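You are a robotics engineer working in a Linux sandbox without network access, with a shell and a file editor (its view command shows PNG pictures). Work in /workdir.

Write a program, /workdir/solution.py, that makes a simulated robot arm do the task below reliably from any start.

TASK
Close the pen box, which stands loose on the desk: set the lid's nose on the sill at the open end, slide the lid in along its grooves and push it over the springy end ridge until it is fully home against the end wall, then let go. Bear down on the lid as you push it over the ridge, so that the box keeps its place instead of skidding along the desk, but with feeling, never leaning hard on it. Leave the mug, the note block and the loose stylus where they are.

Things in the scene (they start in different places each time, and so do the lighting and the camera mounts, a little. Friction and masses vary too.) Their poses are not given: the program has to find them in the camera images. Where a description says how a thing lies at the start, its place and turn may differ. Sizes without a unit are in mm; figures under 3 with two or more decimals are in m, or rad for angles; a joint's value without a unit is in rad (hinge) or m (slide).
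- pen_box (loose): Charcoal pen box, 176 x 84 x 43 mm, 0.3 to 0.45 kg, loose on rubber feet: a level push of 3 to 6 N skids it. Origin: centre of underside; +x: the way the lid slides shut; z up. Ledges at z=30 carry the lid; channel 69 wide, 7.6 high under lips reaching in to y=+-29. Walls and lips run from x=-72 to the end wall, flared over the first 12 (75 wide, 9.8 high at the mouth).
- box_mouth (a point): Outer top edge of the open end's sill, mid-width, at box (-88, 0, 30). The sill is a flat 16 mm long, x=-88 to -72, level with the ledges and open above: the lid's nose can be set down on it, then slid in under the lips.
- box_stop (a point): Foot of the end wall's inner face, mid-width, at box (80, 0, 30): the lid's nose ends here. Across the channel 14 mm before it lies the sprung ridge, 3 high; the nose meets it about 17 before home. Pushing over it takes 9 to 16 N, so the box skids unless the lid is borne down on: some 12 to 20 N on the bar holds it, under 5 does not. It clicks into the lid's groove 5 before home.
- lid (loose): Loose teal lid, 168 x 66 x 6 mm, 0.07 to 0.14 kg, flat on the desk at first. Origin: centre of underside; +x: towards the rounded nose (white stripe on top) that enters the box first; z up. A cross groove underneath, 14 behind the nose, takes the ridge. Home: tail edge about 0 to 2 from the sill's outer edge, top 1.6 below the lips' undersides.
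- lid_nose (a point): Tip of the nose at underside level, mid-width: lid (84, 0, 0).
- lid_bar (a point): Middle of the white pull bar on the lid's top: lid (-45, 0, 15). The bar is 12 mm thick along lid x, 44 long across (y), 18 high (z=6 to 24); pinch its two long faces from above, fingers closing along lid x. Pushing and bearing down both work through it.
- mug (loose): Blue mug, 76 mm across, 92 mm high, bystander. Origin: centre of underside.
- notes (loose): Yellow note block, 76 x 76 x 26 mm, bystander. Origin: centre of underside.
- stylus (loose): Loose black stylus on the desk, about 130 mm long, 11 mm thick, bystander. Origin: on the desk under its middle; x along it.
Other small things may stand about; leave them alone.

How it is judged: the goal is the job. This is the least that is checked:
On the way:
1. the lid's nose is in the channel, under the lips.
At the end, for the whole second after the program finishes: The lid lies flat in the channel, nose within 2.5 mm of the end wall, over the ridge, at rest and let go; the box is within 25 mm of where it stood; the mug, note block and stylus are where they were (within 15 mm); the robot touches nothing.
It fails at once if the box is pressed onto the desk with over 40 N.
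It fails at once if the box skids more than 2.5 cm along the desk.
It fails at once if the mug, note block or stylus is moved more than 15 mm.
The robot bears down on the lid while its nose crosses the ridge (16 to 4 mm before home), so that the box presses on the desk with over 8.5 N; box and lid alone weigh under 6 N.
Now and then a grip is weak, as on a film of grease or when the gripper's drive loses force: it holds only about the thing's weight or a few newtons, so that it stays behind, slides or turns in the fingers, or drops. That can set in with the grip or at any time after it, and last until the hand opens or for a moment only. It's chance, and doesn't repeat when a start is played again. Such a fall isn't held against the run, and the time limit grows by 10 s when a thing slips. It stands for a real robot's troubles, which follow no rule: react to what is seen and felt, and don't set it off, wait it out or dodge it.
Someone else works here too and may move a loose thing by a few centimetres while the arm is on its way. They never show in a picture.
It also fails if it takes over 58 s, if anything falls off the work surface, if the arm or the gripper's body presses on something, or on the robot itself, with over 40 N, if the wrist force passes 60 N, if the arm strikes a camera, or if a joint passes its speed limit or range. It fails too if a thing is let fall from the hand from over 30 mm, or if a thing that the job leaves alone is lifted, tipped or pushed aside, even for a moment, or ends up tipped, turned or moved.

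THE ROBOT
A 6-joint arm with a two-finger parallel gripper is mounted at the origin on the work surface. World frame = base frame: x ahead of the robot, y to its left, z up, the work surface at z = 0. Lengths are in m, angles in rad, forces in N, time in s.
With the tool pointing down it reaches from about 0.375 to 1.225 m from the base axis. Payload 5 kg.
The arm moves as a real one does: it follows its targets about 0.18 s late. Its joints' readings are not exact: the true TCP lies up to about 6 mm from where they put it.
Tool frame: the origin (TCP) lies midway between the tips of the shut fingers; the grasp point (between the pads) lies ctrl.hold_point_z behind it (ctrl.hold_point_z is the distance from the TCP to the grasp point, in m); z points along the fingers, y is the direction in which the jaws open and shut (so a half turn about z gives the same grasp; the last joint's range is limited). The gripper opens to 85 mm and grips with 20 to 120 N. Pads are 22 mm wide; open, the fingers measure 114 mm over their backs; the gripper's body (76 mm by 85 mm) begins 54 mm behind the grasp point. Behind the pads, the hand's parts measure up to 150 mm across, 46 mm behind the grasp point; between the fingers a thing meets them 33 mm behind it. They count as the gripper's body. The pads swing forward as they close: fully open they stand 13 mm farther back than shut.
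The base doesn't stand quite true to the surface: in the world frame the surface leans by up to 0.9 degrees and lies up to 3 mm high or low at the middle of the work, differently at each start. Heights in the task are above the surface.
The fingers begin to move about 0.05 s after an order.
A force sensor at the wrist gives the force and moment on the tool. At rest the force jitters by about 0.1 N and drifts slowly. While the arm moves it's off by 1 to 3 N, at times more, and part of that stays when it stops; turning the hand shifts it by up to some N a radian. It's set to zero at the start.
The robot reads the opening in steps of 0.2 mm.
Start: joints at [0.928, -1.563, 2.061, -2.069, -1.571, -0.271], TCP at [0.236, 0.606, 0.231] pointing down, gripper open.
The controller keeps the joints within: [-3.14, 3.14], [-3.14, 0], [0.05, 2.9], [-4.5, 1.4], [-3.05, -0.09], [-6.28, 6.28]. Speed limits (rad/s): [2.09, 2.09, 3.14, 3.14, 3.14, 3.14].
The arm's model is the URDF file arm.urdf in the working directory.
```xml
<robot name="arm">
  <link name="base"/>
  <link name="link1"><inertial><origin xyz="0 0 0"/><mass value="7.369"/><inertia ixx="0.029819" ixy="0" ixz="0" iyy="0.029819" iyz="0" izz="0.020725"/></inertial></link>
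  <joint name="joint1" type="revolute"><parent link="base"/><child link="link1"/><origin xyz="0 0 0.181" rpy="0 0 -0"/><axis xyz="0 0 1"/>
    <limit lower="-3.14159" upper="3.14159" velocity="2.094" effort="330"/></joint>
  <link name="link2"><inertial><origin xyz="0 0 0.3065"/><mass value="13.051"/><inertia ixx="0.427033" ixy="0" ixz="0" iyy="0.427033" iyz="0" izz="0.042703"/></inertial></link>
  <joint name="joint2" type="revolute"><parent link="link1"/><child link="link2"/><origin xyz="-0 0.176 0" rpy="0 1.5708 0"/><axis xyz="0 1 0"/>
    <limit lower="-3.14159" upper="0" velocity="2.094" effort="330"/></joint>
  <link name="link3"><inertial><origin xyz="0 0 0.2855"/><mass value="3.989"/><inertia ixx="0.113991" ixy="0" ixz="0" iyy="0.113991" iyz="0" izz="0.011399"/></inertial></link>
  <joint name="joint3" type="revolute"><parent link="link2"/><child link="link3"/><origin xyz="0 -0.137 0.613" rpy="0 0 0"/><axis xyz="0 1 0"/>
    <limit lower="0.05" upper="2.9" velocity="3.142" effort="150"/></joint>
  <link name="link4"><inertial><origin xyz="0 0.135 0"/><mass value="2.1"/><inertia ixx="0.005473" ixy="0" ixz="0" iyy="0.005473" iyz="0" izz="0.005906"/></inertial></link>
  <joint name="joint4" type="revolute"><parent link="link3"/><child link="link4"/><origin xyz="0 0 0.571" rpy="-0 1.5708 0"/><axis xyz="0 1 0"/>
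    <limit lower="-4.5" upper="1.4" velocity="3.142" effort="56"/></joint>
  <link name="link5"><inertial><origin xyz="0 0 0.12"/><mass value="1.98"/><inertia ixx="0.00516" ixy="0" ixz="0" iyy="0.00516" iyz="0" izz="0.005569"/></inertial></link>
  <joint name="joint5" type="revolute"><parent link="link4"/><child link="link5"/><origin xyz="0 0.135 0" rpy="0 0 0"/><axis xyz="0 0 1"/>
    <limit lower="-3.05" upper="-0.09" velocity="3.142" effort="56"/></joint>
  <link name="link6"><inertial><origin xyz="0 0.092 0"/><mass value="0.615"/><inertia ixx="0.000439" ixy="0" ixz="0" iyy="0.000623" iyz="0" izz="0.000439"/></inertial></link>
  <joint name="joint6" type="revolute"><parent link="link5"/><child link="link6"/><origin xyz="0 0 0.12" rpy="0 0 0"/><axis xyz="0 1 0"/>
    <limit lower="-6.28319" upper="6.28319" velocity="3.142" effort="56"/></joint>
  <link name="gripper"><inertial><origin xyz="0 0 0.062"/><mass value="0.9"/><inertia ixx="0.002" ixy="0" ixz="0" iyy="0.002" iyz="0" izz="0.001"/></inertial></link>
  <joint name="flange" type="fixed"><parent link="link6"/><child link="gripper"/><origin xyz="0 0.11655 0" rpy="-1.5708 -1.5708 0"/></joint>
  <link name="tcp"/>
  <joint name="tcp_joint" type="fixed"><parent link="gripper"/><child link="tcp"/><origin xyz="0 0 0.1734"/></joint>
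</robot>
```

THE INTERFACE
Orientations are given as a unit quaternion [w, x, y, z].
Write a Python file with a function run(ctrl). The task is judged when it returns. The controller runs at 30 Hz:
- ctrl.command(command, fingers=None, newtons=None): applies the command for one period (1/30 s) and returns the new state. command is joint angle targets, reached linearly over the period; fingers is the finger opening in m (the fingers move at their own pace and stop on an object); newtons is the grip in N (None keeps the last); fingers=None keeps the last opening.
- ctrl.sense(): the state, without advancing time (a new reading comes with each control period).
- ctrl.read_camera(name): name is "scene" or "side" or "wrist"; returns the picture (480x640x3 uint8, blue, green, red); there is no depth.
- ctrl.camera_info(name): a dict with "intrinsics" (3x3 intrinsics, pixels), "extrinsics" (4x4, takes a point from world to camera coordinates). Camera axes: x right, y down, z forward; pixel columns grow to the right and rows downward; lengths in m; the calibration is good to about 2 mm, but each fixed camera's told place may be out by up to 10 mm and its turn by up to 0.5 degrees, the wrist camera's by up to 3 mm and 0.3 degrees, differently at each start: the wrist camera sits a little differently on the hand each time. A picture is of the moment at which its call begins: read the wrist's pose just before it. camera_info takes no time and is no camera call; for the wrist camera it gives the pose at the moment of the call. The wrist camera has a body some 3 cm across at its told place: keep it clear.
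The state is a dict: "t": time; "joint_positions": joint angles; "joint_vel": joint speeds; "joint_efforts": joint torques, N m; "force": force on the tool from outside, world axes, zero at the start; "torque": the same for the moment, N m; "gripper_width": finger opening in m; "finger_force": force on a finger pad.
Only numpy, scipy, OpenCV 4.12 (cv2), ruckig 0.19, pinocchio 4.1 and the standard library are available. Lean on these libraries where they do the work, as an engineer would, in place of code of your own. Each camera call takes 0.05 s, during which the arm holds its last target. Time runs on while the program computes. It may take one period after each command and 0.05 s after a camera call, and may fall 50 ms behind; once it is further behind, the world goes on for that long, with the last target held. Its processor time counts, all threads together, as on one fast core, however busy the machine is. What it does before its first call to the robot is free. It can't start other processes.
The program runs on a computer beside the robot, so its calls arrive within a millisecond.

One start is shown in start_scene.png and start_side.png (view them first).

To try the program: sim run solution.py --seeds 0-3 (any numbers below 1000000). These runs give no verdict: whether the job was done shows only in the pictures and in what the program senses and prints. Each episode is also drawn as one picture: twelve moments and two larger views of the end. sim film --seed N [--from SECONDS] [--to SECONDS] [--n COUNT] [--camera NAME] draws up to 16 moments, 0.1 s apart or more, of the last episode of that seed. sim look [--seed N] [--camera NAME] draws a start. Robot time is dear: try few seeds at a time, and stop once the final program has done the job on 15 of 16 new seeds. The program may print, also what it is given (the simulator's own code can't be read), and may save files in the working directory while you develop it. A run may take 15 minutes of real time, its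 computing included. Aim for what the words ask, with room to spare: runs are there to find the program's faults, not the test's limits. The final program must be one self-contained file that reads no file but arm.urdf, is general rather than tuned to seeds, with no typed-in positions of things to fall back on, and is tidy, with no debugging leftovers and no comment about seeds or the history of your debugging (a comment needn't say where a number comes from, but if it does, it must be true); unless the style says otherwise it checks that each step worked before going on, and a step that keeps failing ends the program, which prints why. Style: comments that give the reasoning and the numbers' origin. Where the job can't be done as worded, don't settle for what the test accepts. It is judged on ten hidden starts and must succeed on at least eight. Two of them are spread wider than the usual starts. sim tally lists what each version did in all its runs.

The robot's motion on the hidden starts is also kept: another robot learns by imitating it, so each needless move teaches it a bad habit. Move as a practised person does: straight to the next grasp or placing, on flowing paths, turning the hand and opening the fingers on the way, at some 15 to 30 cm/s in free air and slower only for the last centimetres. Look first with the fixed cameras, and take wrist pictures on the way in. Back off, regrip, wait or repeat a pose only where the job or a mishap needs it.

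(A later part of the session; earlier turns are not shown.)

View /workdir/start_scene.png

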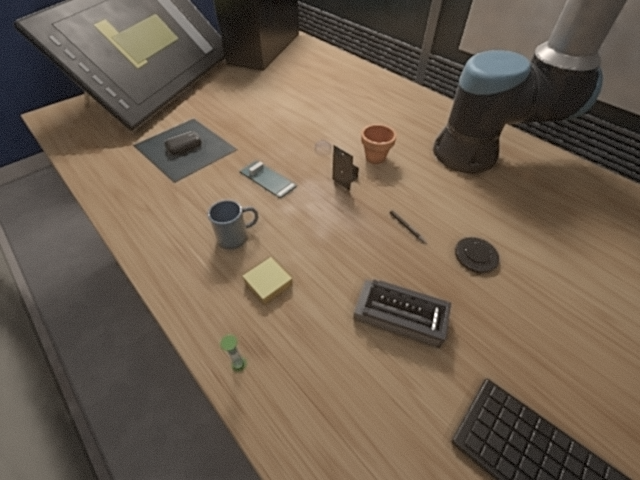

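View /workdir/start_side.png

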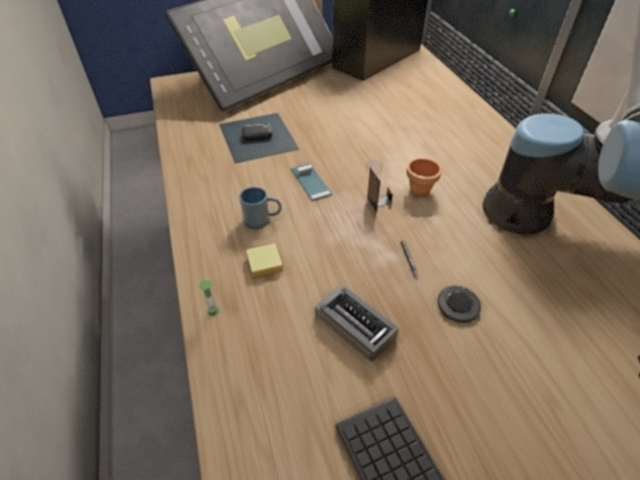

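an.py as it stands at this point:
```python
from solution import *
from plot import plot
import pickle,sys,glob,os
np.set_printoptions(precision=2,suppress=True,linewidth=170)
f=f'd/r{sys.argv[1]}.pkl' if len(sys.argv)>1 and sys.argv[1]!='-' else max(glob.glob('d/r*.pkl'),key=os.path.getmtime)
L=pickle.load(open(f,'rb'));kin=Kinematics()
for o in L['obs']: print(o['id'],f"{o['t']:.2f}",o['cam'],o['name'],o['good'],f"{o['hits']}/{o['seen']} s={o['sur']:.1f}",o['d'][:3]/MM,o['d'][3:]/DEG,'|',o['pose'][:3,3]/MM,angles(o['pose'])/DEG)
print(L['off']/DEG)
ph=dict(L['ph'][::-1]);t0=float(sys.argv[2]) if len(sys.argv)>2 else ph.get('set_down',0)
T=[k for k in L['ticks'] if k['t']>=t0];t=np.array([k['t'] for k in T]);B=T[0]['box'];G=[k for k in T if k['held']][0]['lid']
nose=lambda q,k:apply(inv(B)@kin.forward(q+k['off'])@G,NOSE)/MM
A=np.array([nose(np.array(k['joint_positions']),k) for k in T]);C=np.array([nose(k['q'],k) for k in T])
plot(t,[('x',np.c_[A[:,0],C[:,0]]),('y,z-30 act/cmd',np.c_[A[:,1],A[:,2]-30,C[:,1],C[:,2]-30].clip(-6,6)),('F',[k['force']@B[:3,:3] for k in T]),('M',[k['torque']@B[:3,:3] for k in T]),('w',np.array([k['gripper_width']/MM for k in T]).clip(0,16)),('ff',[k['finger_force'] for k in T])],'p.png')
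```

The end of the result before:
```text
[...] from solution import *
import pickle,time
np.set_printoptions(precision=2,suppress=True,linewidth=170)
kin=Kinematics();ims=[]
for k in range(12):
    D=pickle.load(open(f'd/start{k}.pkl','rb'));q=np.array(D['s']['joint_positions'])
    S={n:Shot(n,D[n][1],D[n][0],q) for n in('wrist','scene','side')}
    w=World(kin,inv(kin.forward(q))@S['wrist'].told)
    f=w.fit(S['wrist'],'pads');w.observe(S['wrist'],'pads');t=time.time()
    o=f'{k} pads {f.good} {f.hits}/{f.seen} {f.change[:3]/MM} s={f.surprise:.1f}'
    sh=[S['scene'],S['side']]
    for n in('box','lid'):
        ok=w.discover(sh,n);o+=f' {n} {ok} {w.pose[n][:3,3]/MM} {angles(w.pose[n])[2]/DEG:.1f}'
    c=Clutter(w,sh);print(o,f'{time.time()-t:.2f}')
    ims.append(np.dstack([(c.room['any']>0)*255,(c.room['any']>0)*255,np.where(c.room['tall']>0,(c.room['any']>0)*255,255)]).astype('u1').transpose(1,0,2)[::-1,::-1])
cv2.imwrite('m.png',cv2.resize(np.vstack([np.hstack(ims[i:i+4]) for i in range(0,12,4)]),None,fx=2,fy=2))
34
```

```bash
cd /workdir && cp solution.py sol_v9.py && python3 an.py 943763 | head -40; ls -t d; cat rp.py; cat ov.py; sim tally | tail -30
```

```text
0 0.00 wrist pads True 20/20 s=2.7 [-1.99 -1.68  1.7 ] [ 0.06  0.13 -0.09] | [-1.86  1.11  2.02] [-0.   -0.06 -0.11]
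1 0.00 scene box True 59/62 s=0.4 [2.06 2.14 5.44] [-0.11 -0.65 -0.48] | [585.6 254.4   0.5] [ -0.02  -0.09 101.65]
2 0.00 side box True 60/62 s=1.0 [-4.79 -5.12 -4.09] [-0.07  0.21  0.65] | [588.17 253.53   0.3 ] [ -0.02  -0.04 102.07]
1 0.00 scene lid True 28/36 s=0.4 [-0.36 -1.38  4.93] [ 0.66 -0.55 -0.22] | [ 608.4  -255.57   -0.02] [  0.04  -0.06 109.58]
2 0.00 side lid True 34/36 s=3.3 [ 19.93 -11.37  15.19] [ 1.58 -1.53 -0.48] | [ 609.6  -253.57   -0.43] [  0.14  -0.23 109.19]
3 1.57 scene box True 57/62 s=0.3 [-0.15  0.38 -0.59] [ 0.05 -0.21 -0.29] | [589.66 253.38   1.24] [  0.16  -0.24 101.91]
4 1.69 wrist box True 62/62 s=1.2 [1.54 4.68 0.03] [-0.83  0.21 -0.08] | [585.96 253.65   1.02] [  0.1   -0.18 101.84]
5 2.04 wrist box True 61/62 s=1.5 [0.74 1.07 1.04] [-0.19  0.61  0.05] | [584.91 254.31   1.17] [  0.1   -0.14 101.8 ]
6 2.42 wrist box True 55/62 s=2.5 [0.73 0.75 3.89] [ 0.64 -0.43 -0.03] | [584.29 254.53   2.34] [  0.19  -0.29 101.77]
7 2.81 wrist box True 53/62 s=1.5 [-0.76 -0.61  2.46] [ 0.11 -0.01  0.02] | [584.33 254.02   2.3 ] [  0.16  -0.24 101.84]
8 3.16 wrist box True 36/54 s=9.6 [-0.28 -0.28  2.39] [-0.57  1.98  0.03] | [587.72 240.66   3.27] [ -0.2    0.61 -78.1 ]
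9 3.34 scene lid True 31/36 s=0.6 [ 5.12 -6.23  8.82] [ 0.61 -0.71  0.04] | [ 603.73 -255.78   -1.26] [  0.17  -0.6  109.14]
10 3.46 wrist lid True 36/36 s=1.8 [-0.27  1.61  0.5 ] [-1.02  0.51  0.1 ] | [ 602.14 -256.16   -1.22] [  0.08  -0.53 109.27]
11 3.81 wrist lid True 32/33 s=1.0 [ 0.7  -0.43  1.07] [-0.75  0.25 -0.04] | [ 602.18 -255.59   -0.75] [  0.03  -0.45 109.24]
12 4.16 wrist lid True 27/27 s=0.5 [ 0.18 -0.28  0.39] [-0.42 -0.   -0.05] | [ 602.31 -255.46   -0.56] [ -0.01  -0.43 109.22]
13 4.54 wrist lid True 25/26 s=0.7 [ 0.25 -0.24 -0.08] [-0.35  0.1  -0.05] | [ 602.32 -255.14   -0.58] [ -0.09  -0.41 109.19]
14 5.79 wrist lid True 24/25 s=0.7 [ 0.01 -0.09 -0.37] [-0.09  0.06 -0.17] | [45.   -0.03 -9.42] [-0.02  0.03 -0.13]
15 6.17 wrist lid True 19/23 s=0.1 [ 0.03  0.09 -0.13] [-0.11 -0.   -0.02] | [45.01  0.02 -9.49] [-0.06  0.02 -0.14]
16 6.56 wrist lid True 20/25 s=0.2 [ 0.05  0.06 -0.11] [-0.09 -0.01 -0.03] | [45.02  0.05 -9.54] [-0.08  0.01 -0.16]
17 6.94 wrist lid True 20/25 s=0.1 [ 0.04  0.03 -0.08] [-0.07 -0.02 -0.02] | [45.02  0.06 -9.57] [-0.1  -0.   -0.17]
18 7.29 wrist lid True 20/25 s=0.1 [ 0.04 -0.02 -0.02] [-0.04 -0.03  0.01] | [45.04  0.05 -9.57] [-0.11 -0.01 -0.17]
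19 7.67 wrist lid True 21/25 s=0.2 [0.06 0.03 0.06] [-0.03  0.   -0.01] | [45.06  0.06 -9.53] [-0.12  0.   -0.17]
20 7.86 scene box False 41/62 s=8.3 [ -4.53  -6.44 -10.41] [-0.73 -1.03  0.15] | [586.95 241.21   2.93] [  0.01   0.46 -78.02]
21 7.86 side box False 44/62 s=18.8 [ -1.55  -6.31 -16.66] [-0.26 -0.41  0.34] | [586.95 241.21   2.93] [  0.01   0.46 -78.02]
22 8.22 wrist lid True 22/25 s=0.9 [ 0.09 -0.16  0.01] [-0.22  0.03  0.04] | [45.09 -0.04 -9.5 ] [-0.17  0.03 -0.15]
23 8.61 wrist lid True 24/25 s=0.4 [ 0.07 -0.02  0.14] [-0.16  0.02  0.01] | [45.12 -0.05 -9.41] [-0.2   0.05 -0.14]
24 8.96 wrist lid True 22/25 s=0.8 [ 0.18 -0.03 -0.17] [ 0.09 -0.01 -0.01] | [45.17 -0.1  -9.44] [-0.18  0.06 -0.15]
25 9.34 wrist lid True 20/25 s=1.6 [ 0.02 -0.25 -0.08] [ 0.23 -0.06  0.03] | [45.18 -0.26 -9.49] [-0.13  0.05 -0.12]
26 9.69 wrist lid True 20/25 s=0.4 [ 0.02 -0.1  -0.04] [ 0.17 -0.04  0.02] | [45.18 -0.33 -9.51] [-0.09  0.05 -0.11]
27 10.07 wrist lid True 21/25 s=0.2 [-0.08 -0.11  0.16] [ 0.06  0.03 -0.01] | [45.17 -0.37 -9.48] [-0.08  0.05 -0.12]
28 10.43 scene box False 31/62 s=25.0 [ -7.86 -10.01 -16.49] [-1.3  -2.06  0.38] | [586.94 241.19   2.95] [  0.     0.46 -78.02]
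29 10.43 side box False 35/62 s=37.8 [  8.4  -15.25 -44.55] [-1.47  0.11 -0.2 ] | [586.94 241.19   2.95] [  0.     0.46 -78.02]
30 11.09 scene box False 46/62 s=19.9 [ -5.29 -16.29 -26.77] [-2.8  -1.54  0.55] | [586.94 241.19   2.95] [  0.     0.46 -78.02]
31 11.09 side box False 45/62 s=21.7 [  3.78 -10.68 -26.81] [-2.09  1.18 -0.18] | [586.94 241.19   2.95] [  0.     0.46 -78.02]
32 13.26 wrist box True 32/32 s=0.9 [-11.66  -0.87  -0.8 ] [ 0.25 -0.01  0.05] | [583.52 254.55   2.86] [  0.03  -0.4  101.88]
33 13.26 scene box True 51/62 s=0.3 [-0.6   0.56 -1.91] [ 0.14  0.   -0.17] | [583.6  254.32   2.78] [  0.04  -0.39 101.85]
34 13.26 side box True 53/62 s=0.8 [-4.19  1.78 -6.9 ] [-0.34  0.88  0.12] | [583.62 254.19   2.7 ] [  0.02  -0.38 101.88]
32 13.26 wrist lid True 30/36 s=0.4 [ 0.03 -0.05 -0.5 ] [ 0.19 -0.19  0.02] | [522.72 393.33   3.64] [  -0.28    0.2  -127.13]
35 13.51 wrist lid True 28/36 s=0.3 [-0.1   0.03  0.04] [ 0.15 -0.12  0.01] | [522.79 393.44   3.67] [  -0.29    0.17 -127.13]
36 13.66 wrist lid True 29/36 s=0.2 [-0.05  0.03  0.08] [ 0.16 -0.12 -0.  ] | [522.83 393.52   3.69] [  -0.3     0.15 -127.13]
r943763.pkl
r941105.pkl
r930945.pkl
r895572.pkl
r926452.pkl
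r911126.pkl
r923430.pkl
r901418.pkl
r915525.pkl
r892630.pkl
r913010.pkl
r931711.pkl
r900927.pkl
r940295.pkl
r914404.pkl
r889176.pkl
r912875.pkl
r910949.pkl
r918210.pkl
r915666.pkl
r902776.pkl
s1.pkl
start11.pkl
start10.pkl
start9.pkl
start8.pkl
start7.pkl
start6.pkl
start5.pkl
start4.pkl
start3.pkl
start2.pkl
start1.pkl
start0.pkl
import importlib,sys,pickle,glob,os,inspect
m=importlib.import_module(sys.argv[1]);globals().update(vars(m));import sys

np.set_printoptions(precision=1,suppress=True,linewidth=200)
kin=Kinematics();E=[]
for f in sorted(glob.glob('d/r*.pkl'),key=os.path.getmtime)[2:]:
  L=pickle.load(open(f,'rb'));ph=dict(L['ph'][::-1]);pl=dict(L['ph'])
  if 'verify' not in pl: continue
  def sh(i):
    S=L['shots'][i];tk=[k for k in L['ticks'] if k['t']<=S['t']];v=np.array(tk[-1]['joint_vel']) if tk else np.zeros(6)
    s=Shot(S['name'],dict(intrinsics=S['K'],extrinsics=inv(S['told'])),S['image'],S['q'],*([v] if 'dq' in inspect.signature(Shot).parameters else []))
    if s.name=='wrist' and i: s.hide_fingers(S['width'])
    if s.name=='wrist' and hasattr(s,'sweep'): s.sweep=adjoint(inv(mount))@kin.jacobian(s.q)@s.dq*EXPOSURE
    return s
  mount=inv(kin.forward(L['shots'][0]['q']))@L['shots'][0]['told'];w=World(kin,mount);w.observe(sh(0),'pads')
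  for n in('box','lid'): w.discover([sh(1),sh(2)],n)
  bad=''
  for i,n in dict.fromkeys((o['id'],o['name']) for o in L['obs'] if o['id']>2 and o['t']<ph.get('recover',ph['pinch'])+.01 and o['t']<ph['pinch'] and o['seen']>12):
    if not w.follow(sh(i),n): bad+=f' {i}{n}'
  k=[k for k in L['ticks'] if k['t']<=pl['let_go']][-1]
  lz=w.pose['lid'].copy();k0=[k for k in L['ticks'] if k['held']][0];h=kin.forward(np.array(k0['joint_positions'])+w.offsets)
  G=k['lid'];hi=[o['id'] for o in L['obs'] if o['name']=='lid' and o['held'] and o['t']>=pl['carry']]
  w.held=True;w.place('lid',frame((.045,G[1,3],G[2,3])),spread(np.array([.3,1.5,1.5]),np.array([.3,.2,.2])))
  for i in hi[:-2]:
    s=sh(i);s.sweep=np.zeros(6);w.loosen('lid',spread(np.array([.05,.15,.15]),np.array([.1,.03,.03])))
    if not w.observe(s,'lid'): bad+=f' h{i}'
  G=w.pose['lid'];nose=apply(inv(w.pose['box'])@kin.forward(np.array(k['joint_positions'])+w.offsets)@G,NOSE)/MM
  s=sh(len(L['shots'])-1);b=OUTLINES['box'];T,H,S=w.predict(s,'box');ft=Fit(s,b,T,spread(np.array([4,4,.5]),np.array([.1,.1,1])),8,np.where(b.across,b.mid[:,0]>0,b.kind==GREY))
  mo=(apply(untwist(ft.change),(-.07,0,0))-(-.07,0,0))/MM
  E.append([nose[0]-80.6,mo[1],nose[2]-30,ft.change[5]/DEG]);print(f[3:9],np.array(E[-1]),f"delay {getattr(w,'delay',0)*1e3:.1f}",bad)
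print('mean',np.mean(E,0),'rms',np.sqrt(np.mean(np.square(E),0)).round(2).tolist())
from solution import *
import pickle,sys,glob,os
f=f'd/r{sys.argv[1]}.pkl' if len(sys.argv)>1 and sys.argv[1]!='-' else max(glob.glob('d/r*.pkl'),key=os.path.getmtime)
L=pickle.load(open(f,'rb'));ims=[]
ids=[int(a) for a in sys.argv[2:]] or [i for i,s in enumerate(L['shots']) if s['name']=='wrist'][1:]
for i in ids:
    S=L['shots'][i];s=Shot(S['name'],dict(intrinsics=S['K'],extrinsics=inv(S['told'])),S['image'],S['q'],0);im=S['image'].copy()
    for o in {o['name']:o for o in L['obs'] if o['id']==i}.values():
        s.hidden=np.unpackbits(o['hidden']).reshape(480,640);ol=OUTLINES[o['name']]
        cv2.drawContours(im,cv2.findContours(s.hidden,0,2)[0],-1,(255,128,0))
        seen,found,off,_,J=find_edges(s,ol,o['T'],2,o['use'],np.zeros(6))
        a=s.pixels(apply(o['T'],ol.mid-ol.along*.3))[seen];b=s.pixels(apply(o['T'],ol.mid+ol.along*.3))[seen]
        for p,q,r,fo in zip(a,b,off,found): cv2.line(im,tuple(np.int32(p*16).tolist()),tuple(np.int32(q*16).tolist()),(0,255,0) if fo and abs(r)<1 else (0,0,255),1,cv2.LINE_AA,4)
    cv2.putText(im,f"{i} t={S['t']:.2f}",(5,20),0,.7,(255,255,255),2);ims.append(im[:420])
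while len(ims)%3: ims.append(ims[0]*0)
cv2.imwrite('m.png',np.vstack([np.hstack(ims[i:i+3]) for i in range(0,len(ims),3)]))
version 1, p0.py: 1 runs, on seeds 0; peak wrist force 0 N, highest fall 0 mm, largest shift of a thing to be left alone 0 mm
version 2, p0.py: 11 runs, on seeds 1-11; peak wrist force 0 N, highest fall 0 mm, largest shift of a thing to be left alone 0 mm
version 3, p1.py: 1 runs, on seeds 0; peak wrist force 3 N, highest fall 0 mm, largest shift of a thing to be left alone 0 mm
version 4, dev.py: 1 runs, on seeds 0; peak wrist force 30 N, highest fall 0 mm, largest shift of a thing to be left alone 0 mm
version 5, dev.py: 8 runs, on seeds 1-7; peak wrist force 27 N, highest fall 0 mm, largest shift of a thing to be left alone 0 mm
version 6, dev.py: 8 runs, on seeds 8-15; peak wrist force 28 N, highest fall 0 mm, largest shift of a thing to be left alone 0 mm
version 7, dev.py: 15 runs, on seeds 4-5,10-15,100-103,208; peak wrist force 32 N, highest fall 28 mm, largest shift of a thing to be left alone 31 mm
version 8, solution.py: 8 runs, on seeds 100-107; peak wrist force 28 N, highest fall 0 mm, largest shift of a thing to be left alone 0 mm
version 9, solution.py as it stands: 16 runs, on seeds 200-215; peak wrist force 26 N, highest fall 0 mm, largest shift of a thing to be left alone 31 mm
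```

```bash
cd /workdir && python3 an.py 943763 | tail -n +40 | cut -c1-170; python3 - <<'E'
import pickle
L=pickle.load(open('/workdir/d/r943763.pkl','rb'));print(L['ph'])
import numpy as np
for k in L['ticks'][::6]:
    if 13<k['t']<24: print(round(k['t'],2),np.round(k['force'],1),k['held'])
E
python3 ov.py 943763 7 8 9
```

View /workdir/m.png

```text
36 13.66 wrist lid True 29/36 s=0.2 [-0.05  0.03  0.08] [ 0.16 -0.12 -0.  ] | [522.83 393.52   3.69] [  -0.3     0.15 -127.13]
37 14.04 wrist lid True 29/34 s=3.4 [-0.24 -0.62  1.6 ] [ 0.56 -0.04  0.02] | [522.53 393.54   3.72] [  -0.3     0.16 -127.11]
38 14.43 wrist lid True 21/26 s=6.3 [-0.2  -1.    1.04] [ 0.59 -0.17  0.04] | [521.45 393.54   3.67] [  -0.32    0.13 -127.05]
39 15.54 wrist lid True 19/25 s=2.4 [ 0.2  -0.28 -0.05] [-0.01 -0.12  0.31] | [45.12 -0.36 -9.2 ] [-0.01 -0.06  0.25]
40 15.93 wrist lid True 22/23 s=6.9 [ 0.2   0.49 -0.14] [-0.46  0.39 -0.71] | [45.31  0.1  -9.28] [-0.24  0.22 -0.44]
41 16.27 wrist lid True 25/25 s=0.9 [ 0.1   0.21 -0.18] [-0.3   0.04  0.05] | [45.36  0.21 -9.33] [-0.34  0.26 -0.4 ]
42 16.66 wrist lid True 24/25 s=3.8 [-0.1   0.19  0.21] [-0.23  0.    0.14] | [45.34  0.32 -9.15] [-0.39  0.35 -0.28]
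43 16.98 scene box False 23/62 s=25.7 [ -0.54  17.38 -29.21] [-6.95 -0.75  0.07] | [582.58 254.57   2.36] [  0.1   -0.38 101.9 ]
44 16.98 side box False 25/62 s=24.4 [ 18.87 -20.65  42.56] [ 3.41 -1.54 -0.23] | [582.58 254.57   2.36] [  0.1   -0.38 101.9 ]
45 17.34 wrist lid True 22/25 s=0.2 [-0.03  0.08 -0.09] [-0.04 -0.02  0.01] | [45.32  0.37 -9.19] [-0.41  0.33 -0.28]
46 17.69 wrist lid True 23/25 s=0.8 [-0.08 -0.03 -0.13] [-0.04 -0.08  0.04] | [45.28  0.34 -9.27] [-0.43  0.29 -0.25]
47 18.07 wrist lid True 23/25 s=1.3 [-0.23 -0.01 -0.01] [ 0.   -0.09  0.02] | [45.2   0.36 -9.34] [-0.44  0.23 -0.24]
48 18.43 wrist lid True 23/25 s=0.4 [-0.11  0.07 -0.07] [ 0.03 -0.05 -0.01] | [45.15  0.41 -9.41] [-0.44  0.18 -0.26]
49 18.77 scene box False 21/62 s=22.8 [ -1.67  17.46 -30.83] [-6.14  1.49 -0.19] | [582.57 254.6    2.34] [  0.1   -0.38 101.9 ]
50 18.77 side box True 47/62 s=1.3 [-4.44  1.94 -5.03] [-1.19  1.18  0.49] | [602.46 229.87   2.39] [  0.06  -0.36 102.02]
51 19.14 wrist lid True 23/25 s=0.2 [-0.1   0.02 -0.03] [ 0.03 -0.03 -0.02] | [45.11  0.43 -9.46] [-0.44  0.14 -0.27]
52 19.49 wrist lid True 23/25 s=0.2 [-0.07  0.07 -0.04] [-0.03 -0.04 -0.01] | [45.09  0.47 -9.5 ] [-0.45  0.1  -0.28]
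53 19.98 scene box True 49/62 s=2.1 [-2.32 -3.52  5.74] [-0.78  0.74 -0.33] | [602.94 228.43   2.34] [  0.04  -0.35 101.82]
54 19.98 wrist lid True 22/25 s=0.1 [-0.06 -0.01 -0.01] [ 0.03 -0.05 -0.  ] | [45.06  0.48 -9.53] [-0.45  0.07 -0.28]
55 21.81 wrist lid True 17/19 s=0.3 [-0.01 -0.05  0.15] [ 0.06 -0.11 -0.01] | [45.06  0.47 -9.48] [-0.44  0.03 -0.29]
56 22.52 wrist lid True 14/15 s=0.2 [-0.03 -0.    0.09] [ 0.05 -0.1  -0.01] | [45.05  0.49 -9.47] [-0.43 -0.01 -0.29]
57 27.68 wrist box True 24/24 s=1.7 [ 2.7   1.09 -0.61] [-0.2  -0.02 -0.49] | [601.53 230.81   2.22] [  0.04  -0.36 101.34]
57 27.68 wrist lid True 10/10 s=0.1 [-0.67  0.06 -0.18] [-0.   -0.01  0.11] | [602.05 226.56  32.13] [  0.04  -0.36 101.7 ]
[ 0.26 -0.08  0.12 -0.25  0.39 -0.76]
[('survey', 0.0), ('reach', 0.0), ('pinch', 5.06), ('carry', 5.46), ('set_down', 11.09), ('recover', 11.09), ('put_down', 11.09), ('let_go', 12.19), ('find_lid', 13.26), ('reach', 13.26), ('pinch', 14.84), ('carry', 15.21), ('set_down', 19.98), ('slide', 20.77), ('let_go', 26.61), ('verify', 27.68)]
13.12 [-0.4  0.4  0.8] False
13.59 [0.5 0.6 0.4] False
13.84 [0.4 0.7 0.1] False
14.04 [0.4 1.7 1.9] False
14.29 [0.7 0.6 1.2] False
14.54 [ 0.1 -0.2  1.4] False
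14.74 [ 1.3  0.3 -0.4] False
14.94 [ 0.5  0.1 -0. ] False
15.14 [1.7 1.4 1.4] False
15.34 [-0.2  0.3  2.2] True
15.54 [ 0.9  0.9 -0.8] True
15.79 [-1.9  4.5 -0.5] True
16.04 [-2.1  2.5 -1.2] True
16.24 [-2.9  2.6  0.2] True
16.49 [ 0.1 -0.3 -1.7] True
16.74 [ 1.1 -0.7  0.1] True
16.94 [ 0.2  0.4 -1.1] True
17.24 [-0.9  0.3 -0.4] True
17.49 [ 1.   0.8 -1.9] True
17.69 [-1.5  0.8 -2.1] True
17.94 [ 2.8 -0.7  1.1] True
18.19 [ 0.   0.3 -1.5] True
18.39 [-0.9  0.7 -0.5] True
18.64 [-0.6  1.3  0.2] True
18.94 [-0.7  0.9 -0.5] True
19.14 [-0.9  0.7 -0.2] True
19.39 [-0.5  1.1 -1.7] True
19.64 [-0.9  0.5 -0.3] True
19.84 [-0.1 -0.6 -1.7] True
20.14 [-0.2  0.7 -0.7] True
20.34 [-0.3  0.2 -0.6] True
20.54 [-0.2 -0.1 -1.5] True
20.74 [-0.2  0.1 -0.1] True
20.94 [-0.4 -0.4  1.2] True
21.14 [ 0.4 -0.7  0.3] True
21.34 [ 0.2 -0.5  0. ] True
21.54 [-0.5  1.  -0.8] True
21.74 [-0.7  0.5  0.5] True
21.99 [0.5 0.2 0.6] True
22.19 [-1.   0.8 -0.3] True
22.39 [-0.6 -0.5  0.9] True
22.64 [-0.  -0.2  1.4] True
22.84 [-0.4 -0.2  1. ] True
23.04 [-0.7  0.1  1.3] True
23.24 [-3.1 -2.7  5.7] True
23.44 [-3.9 -3.9 10.3] True
23.64 [ 0.9 -1.8  8.7] True
23.84 [ 0.5 -2.9 10.7] True
```

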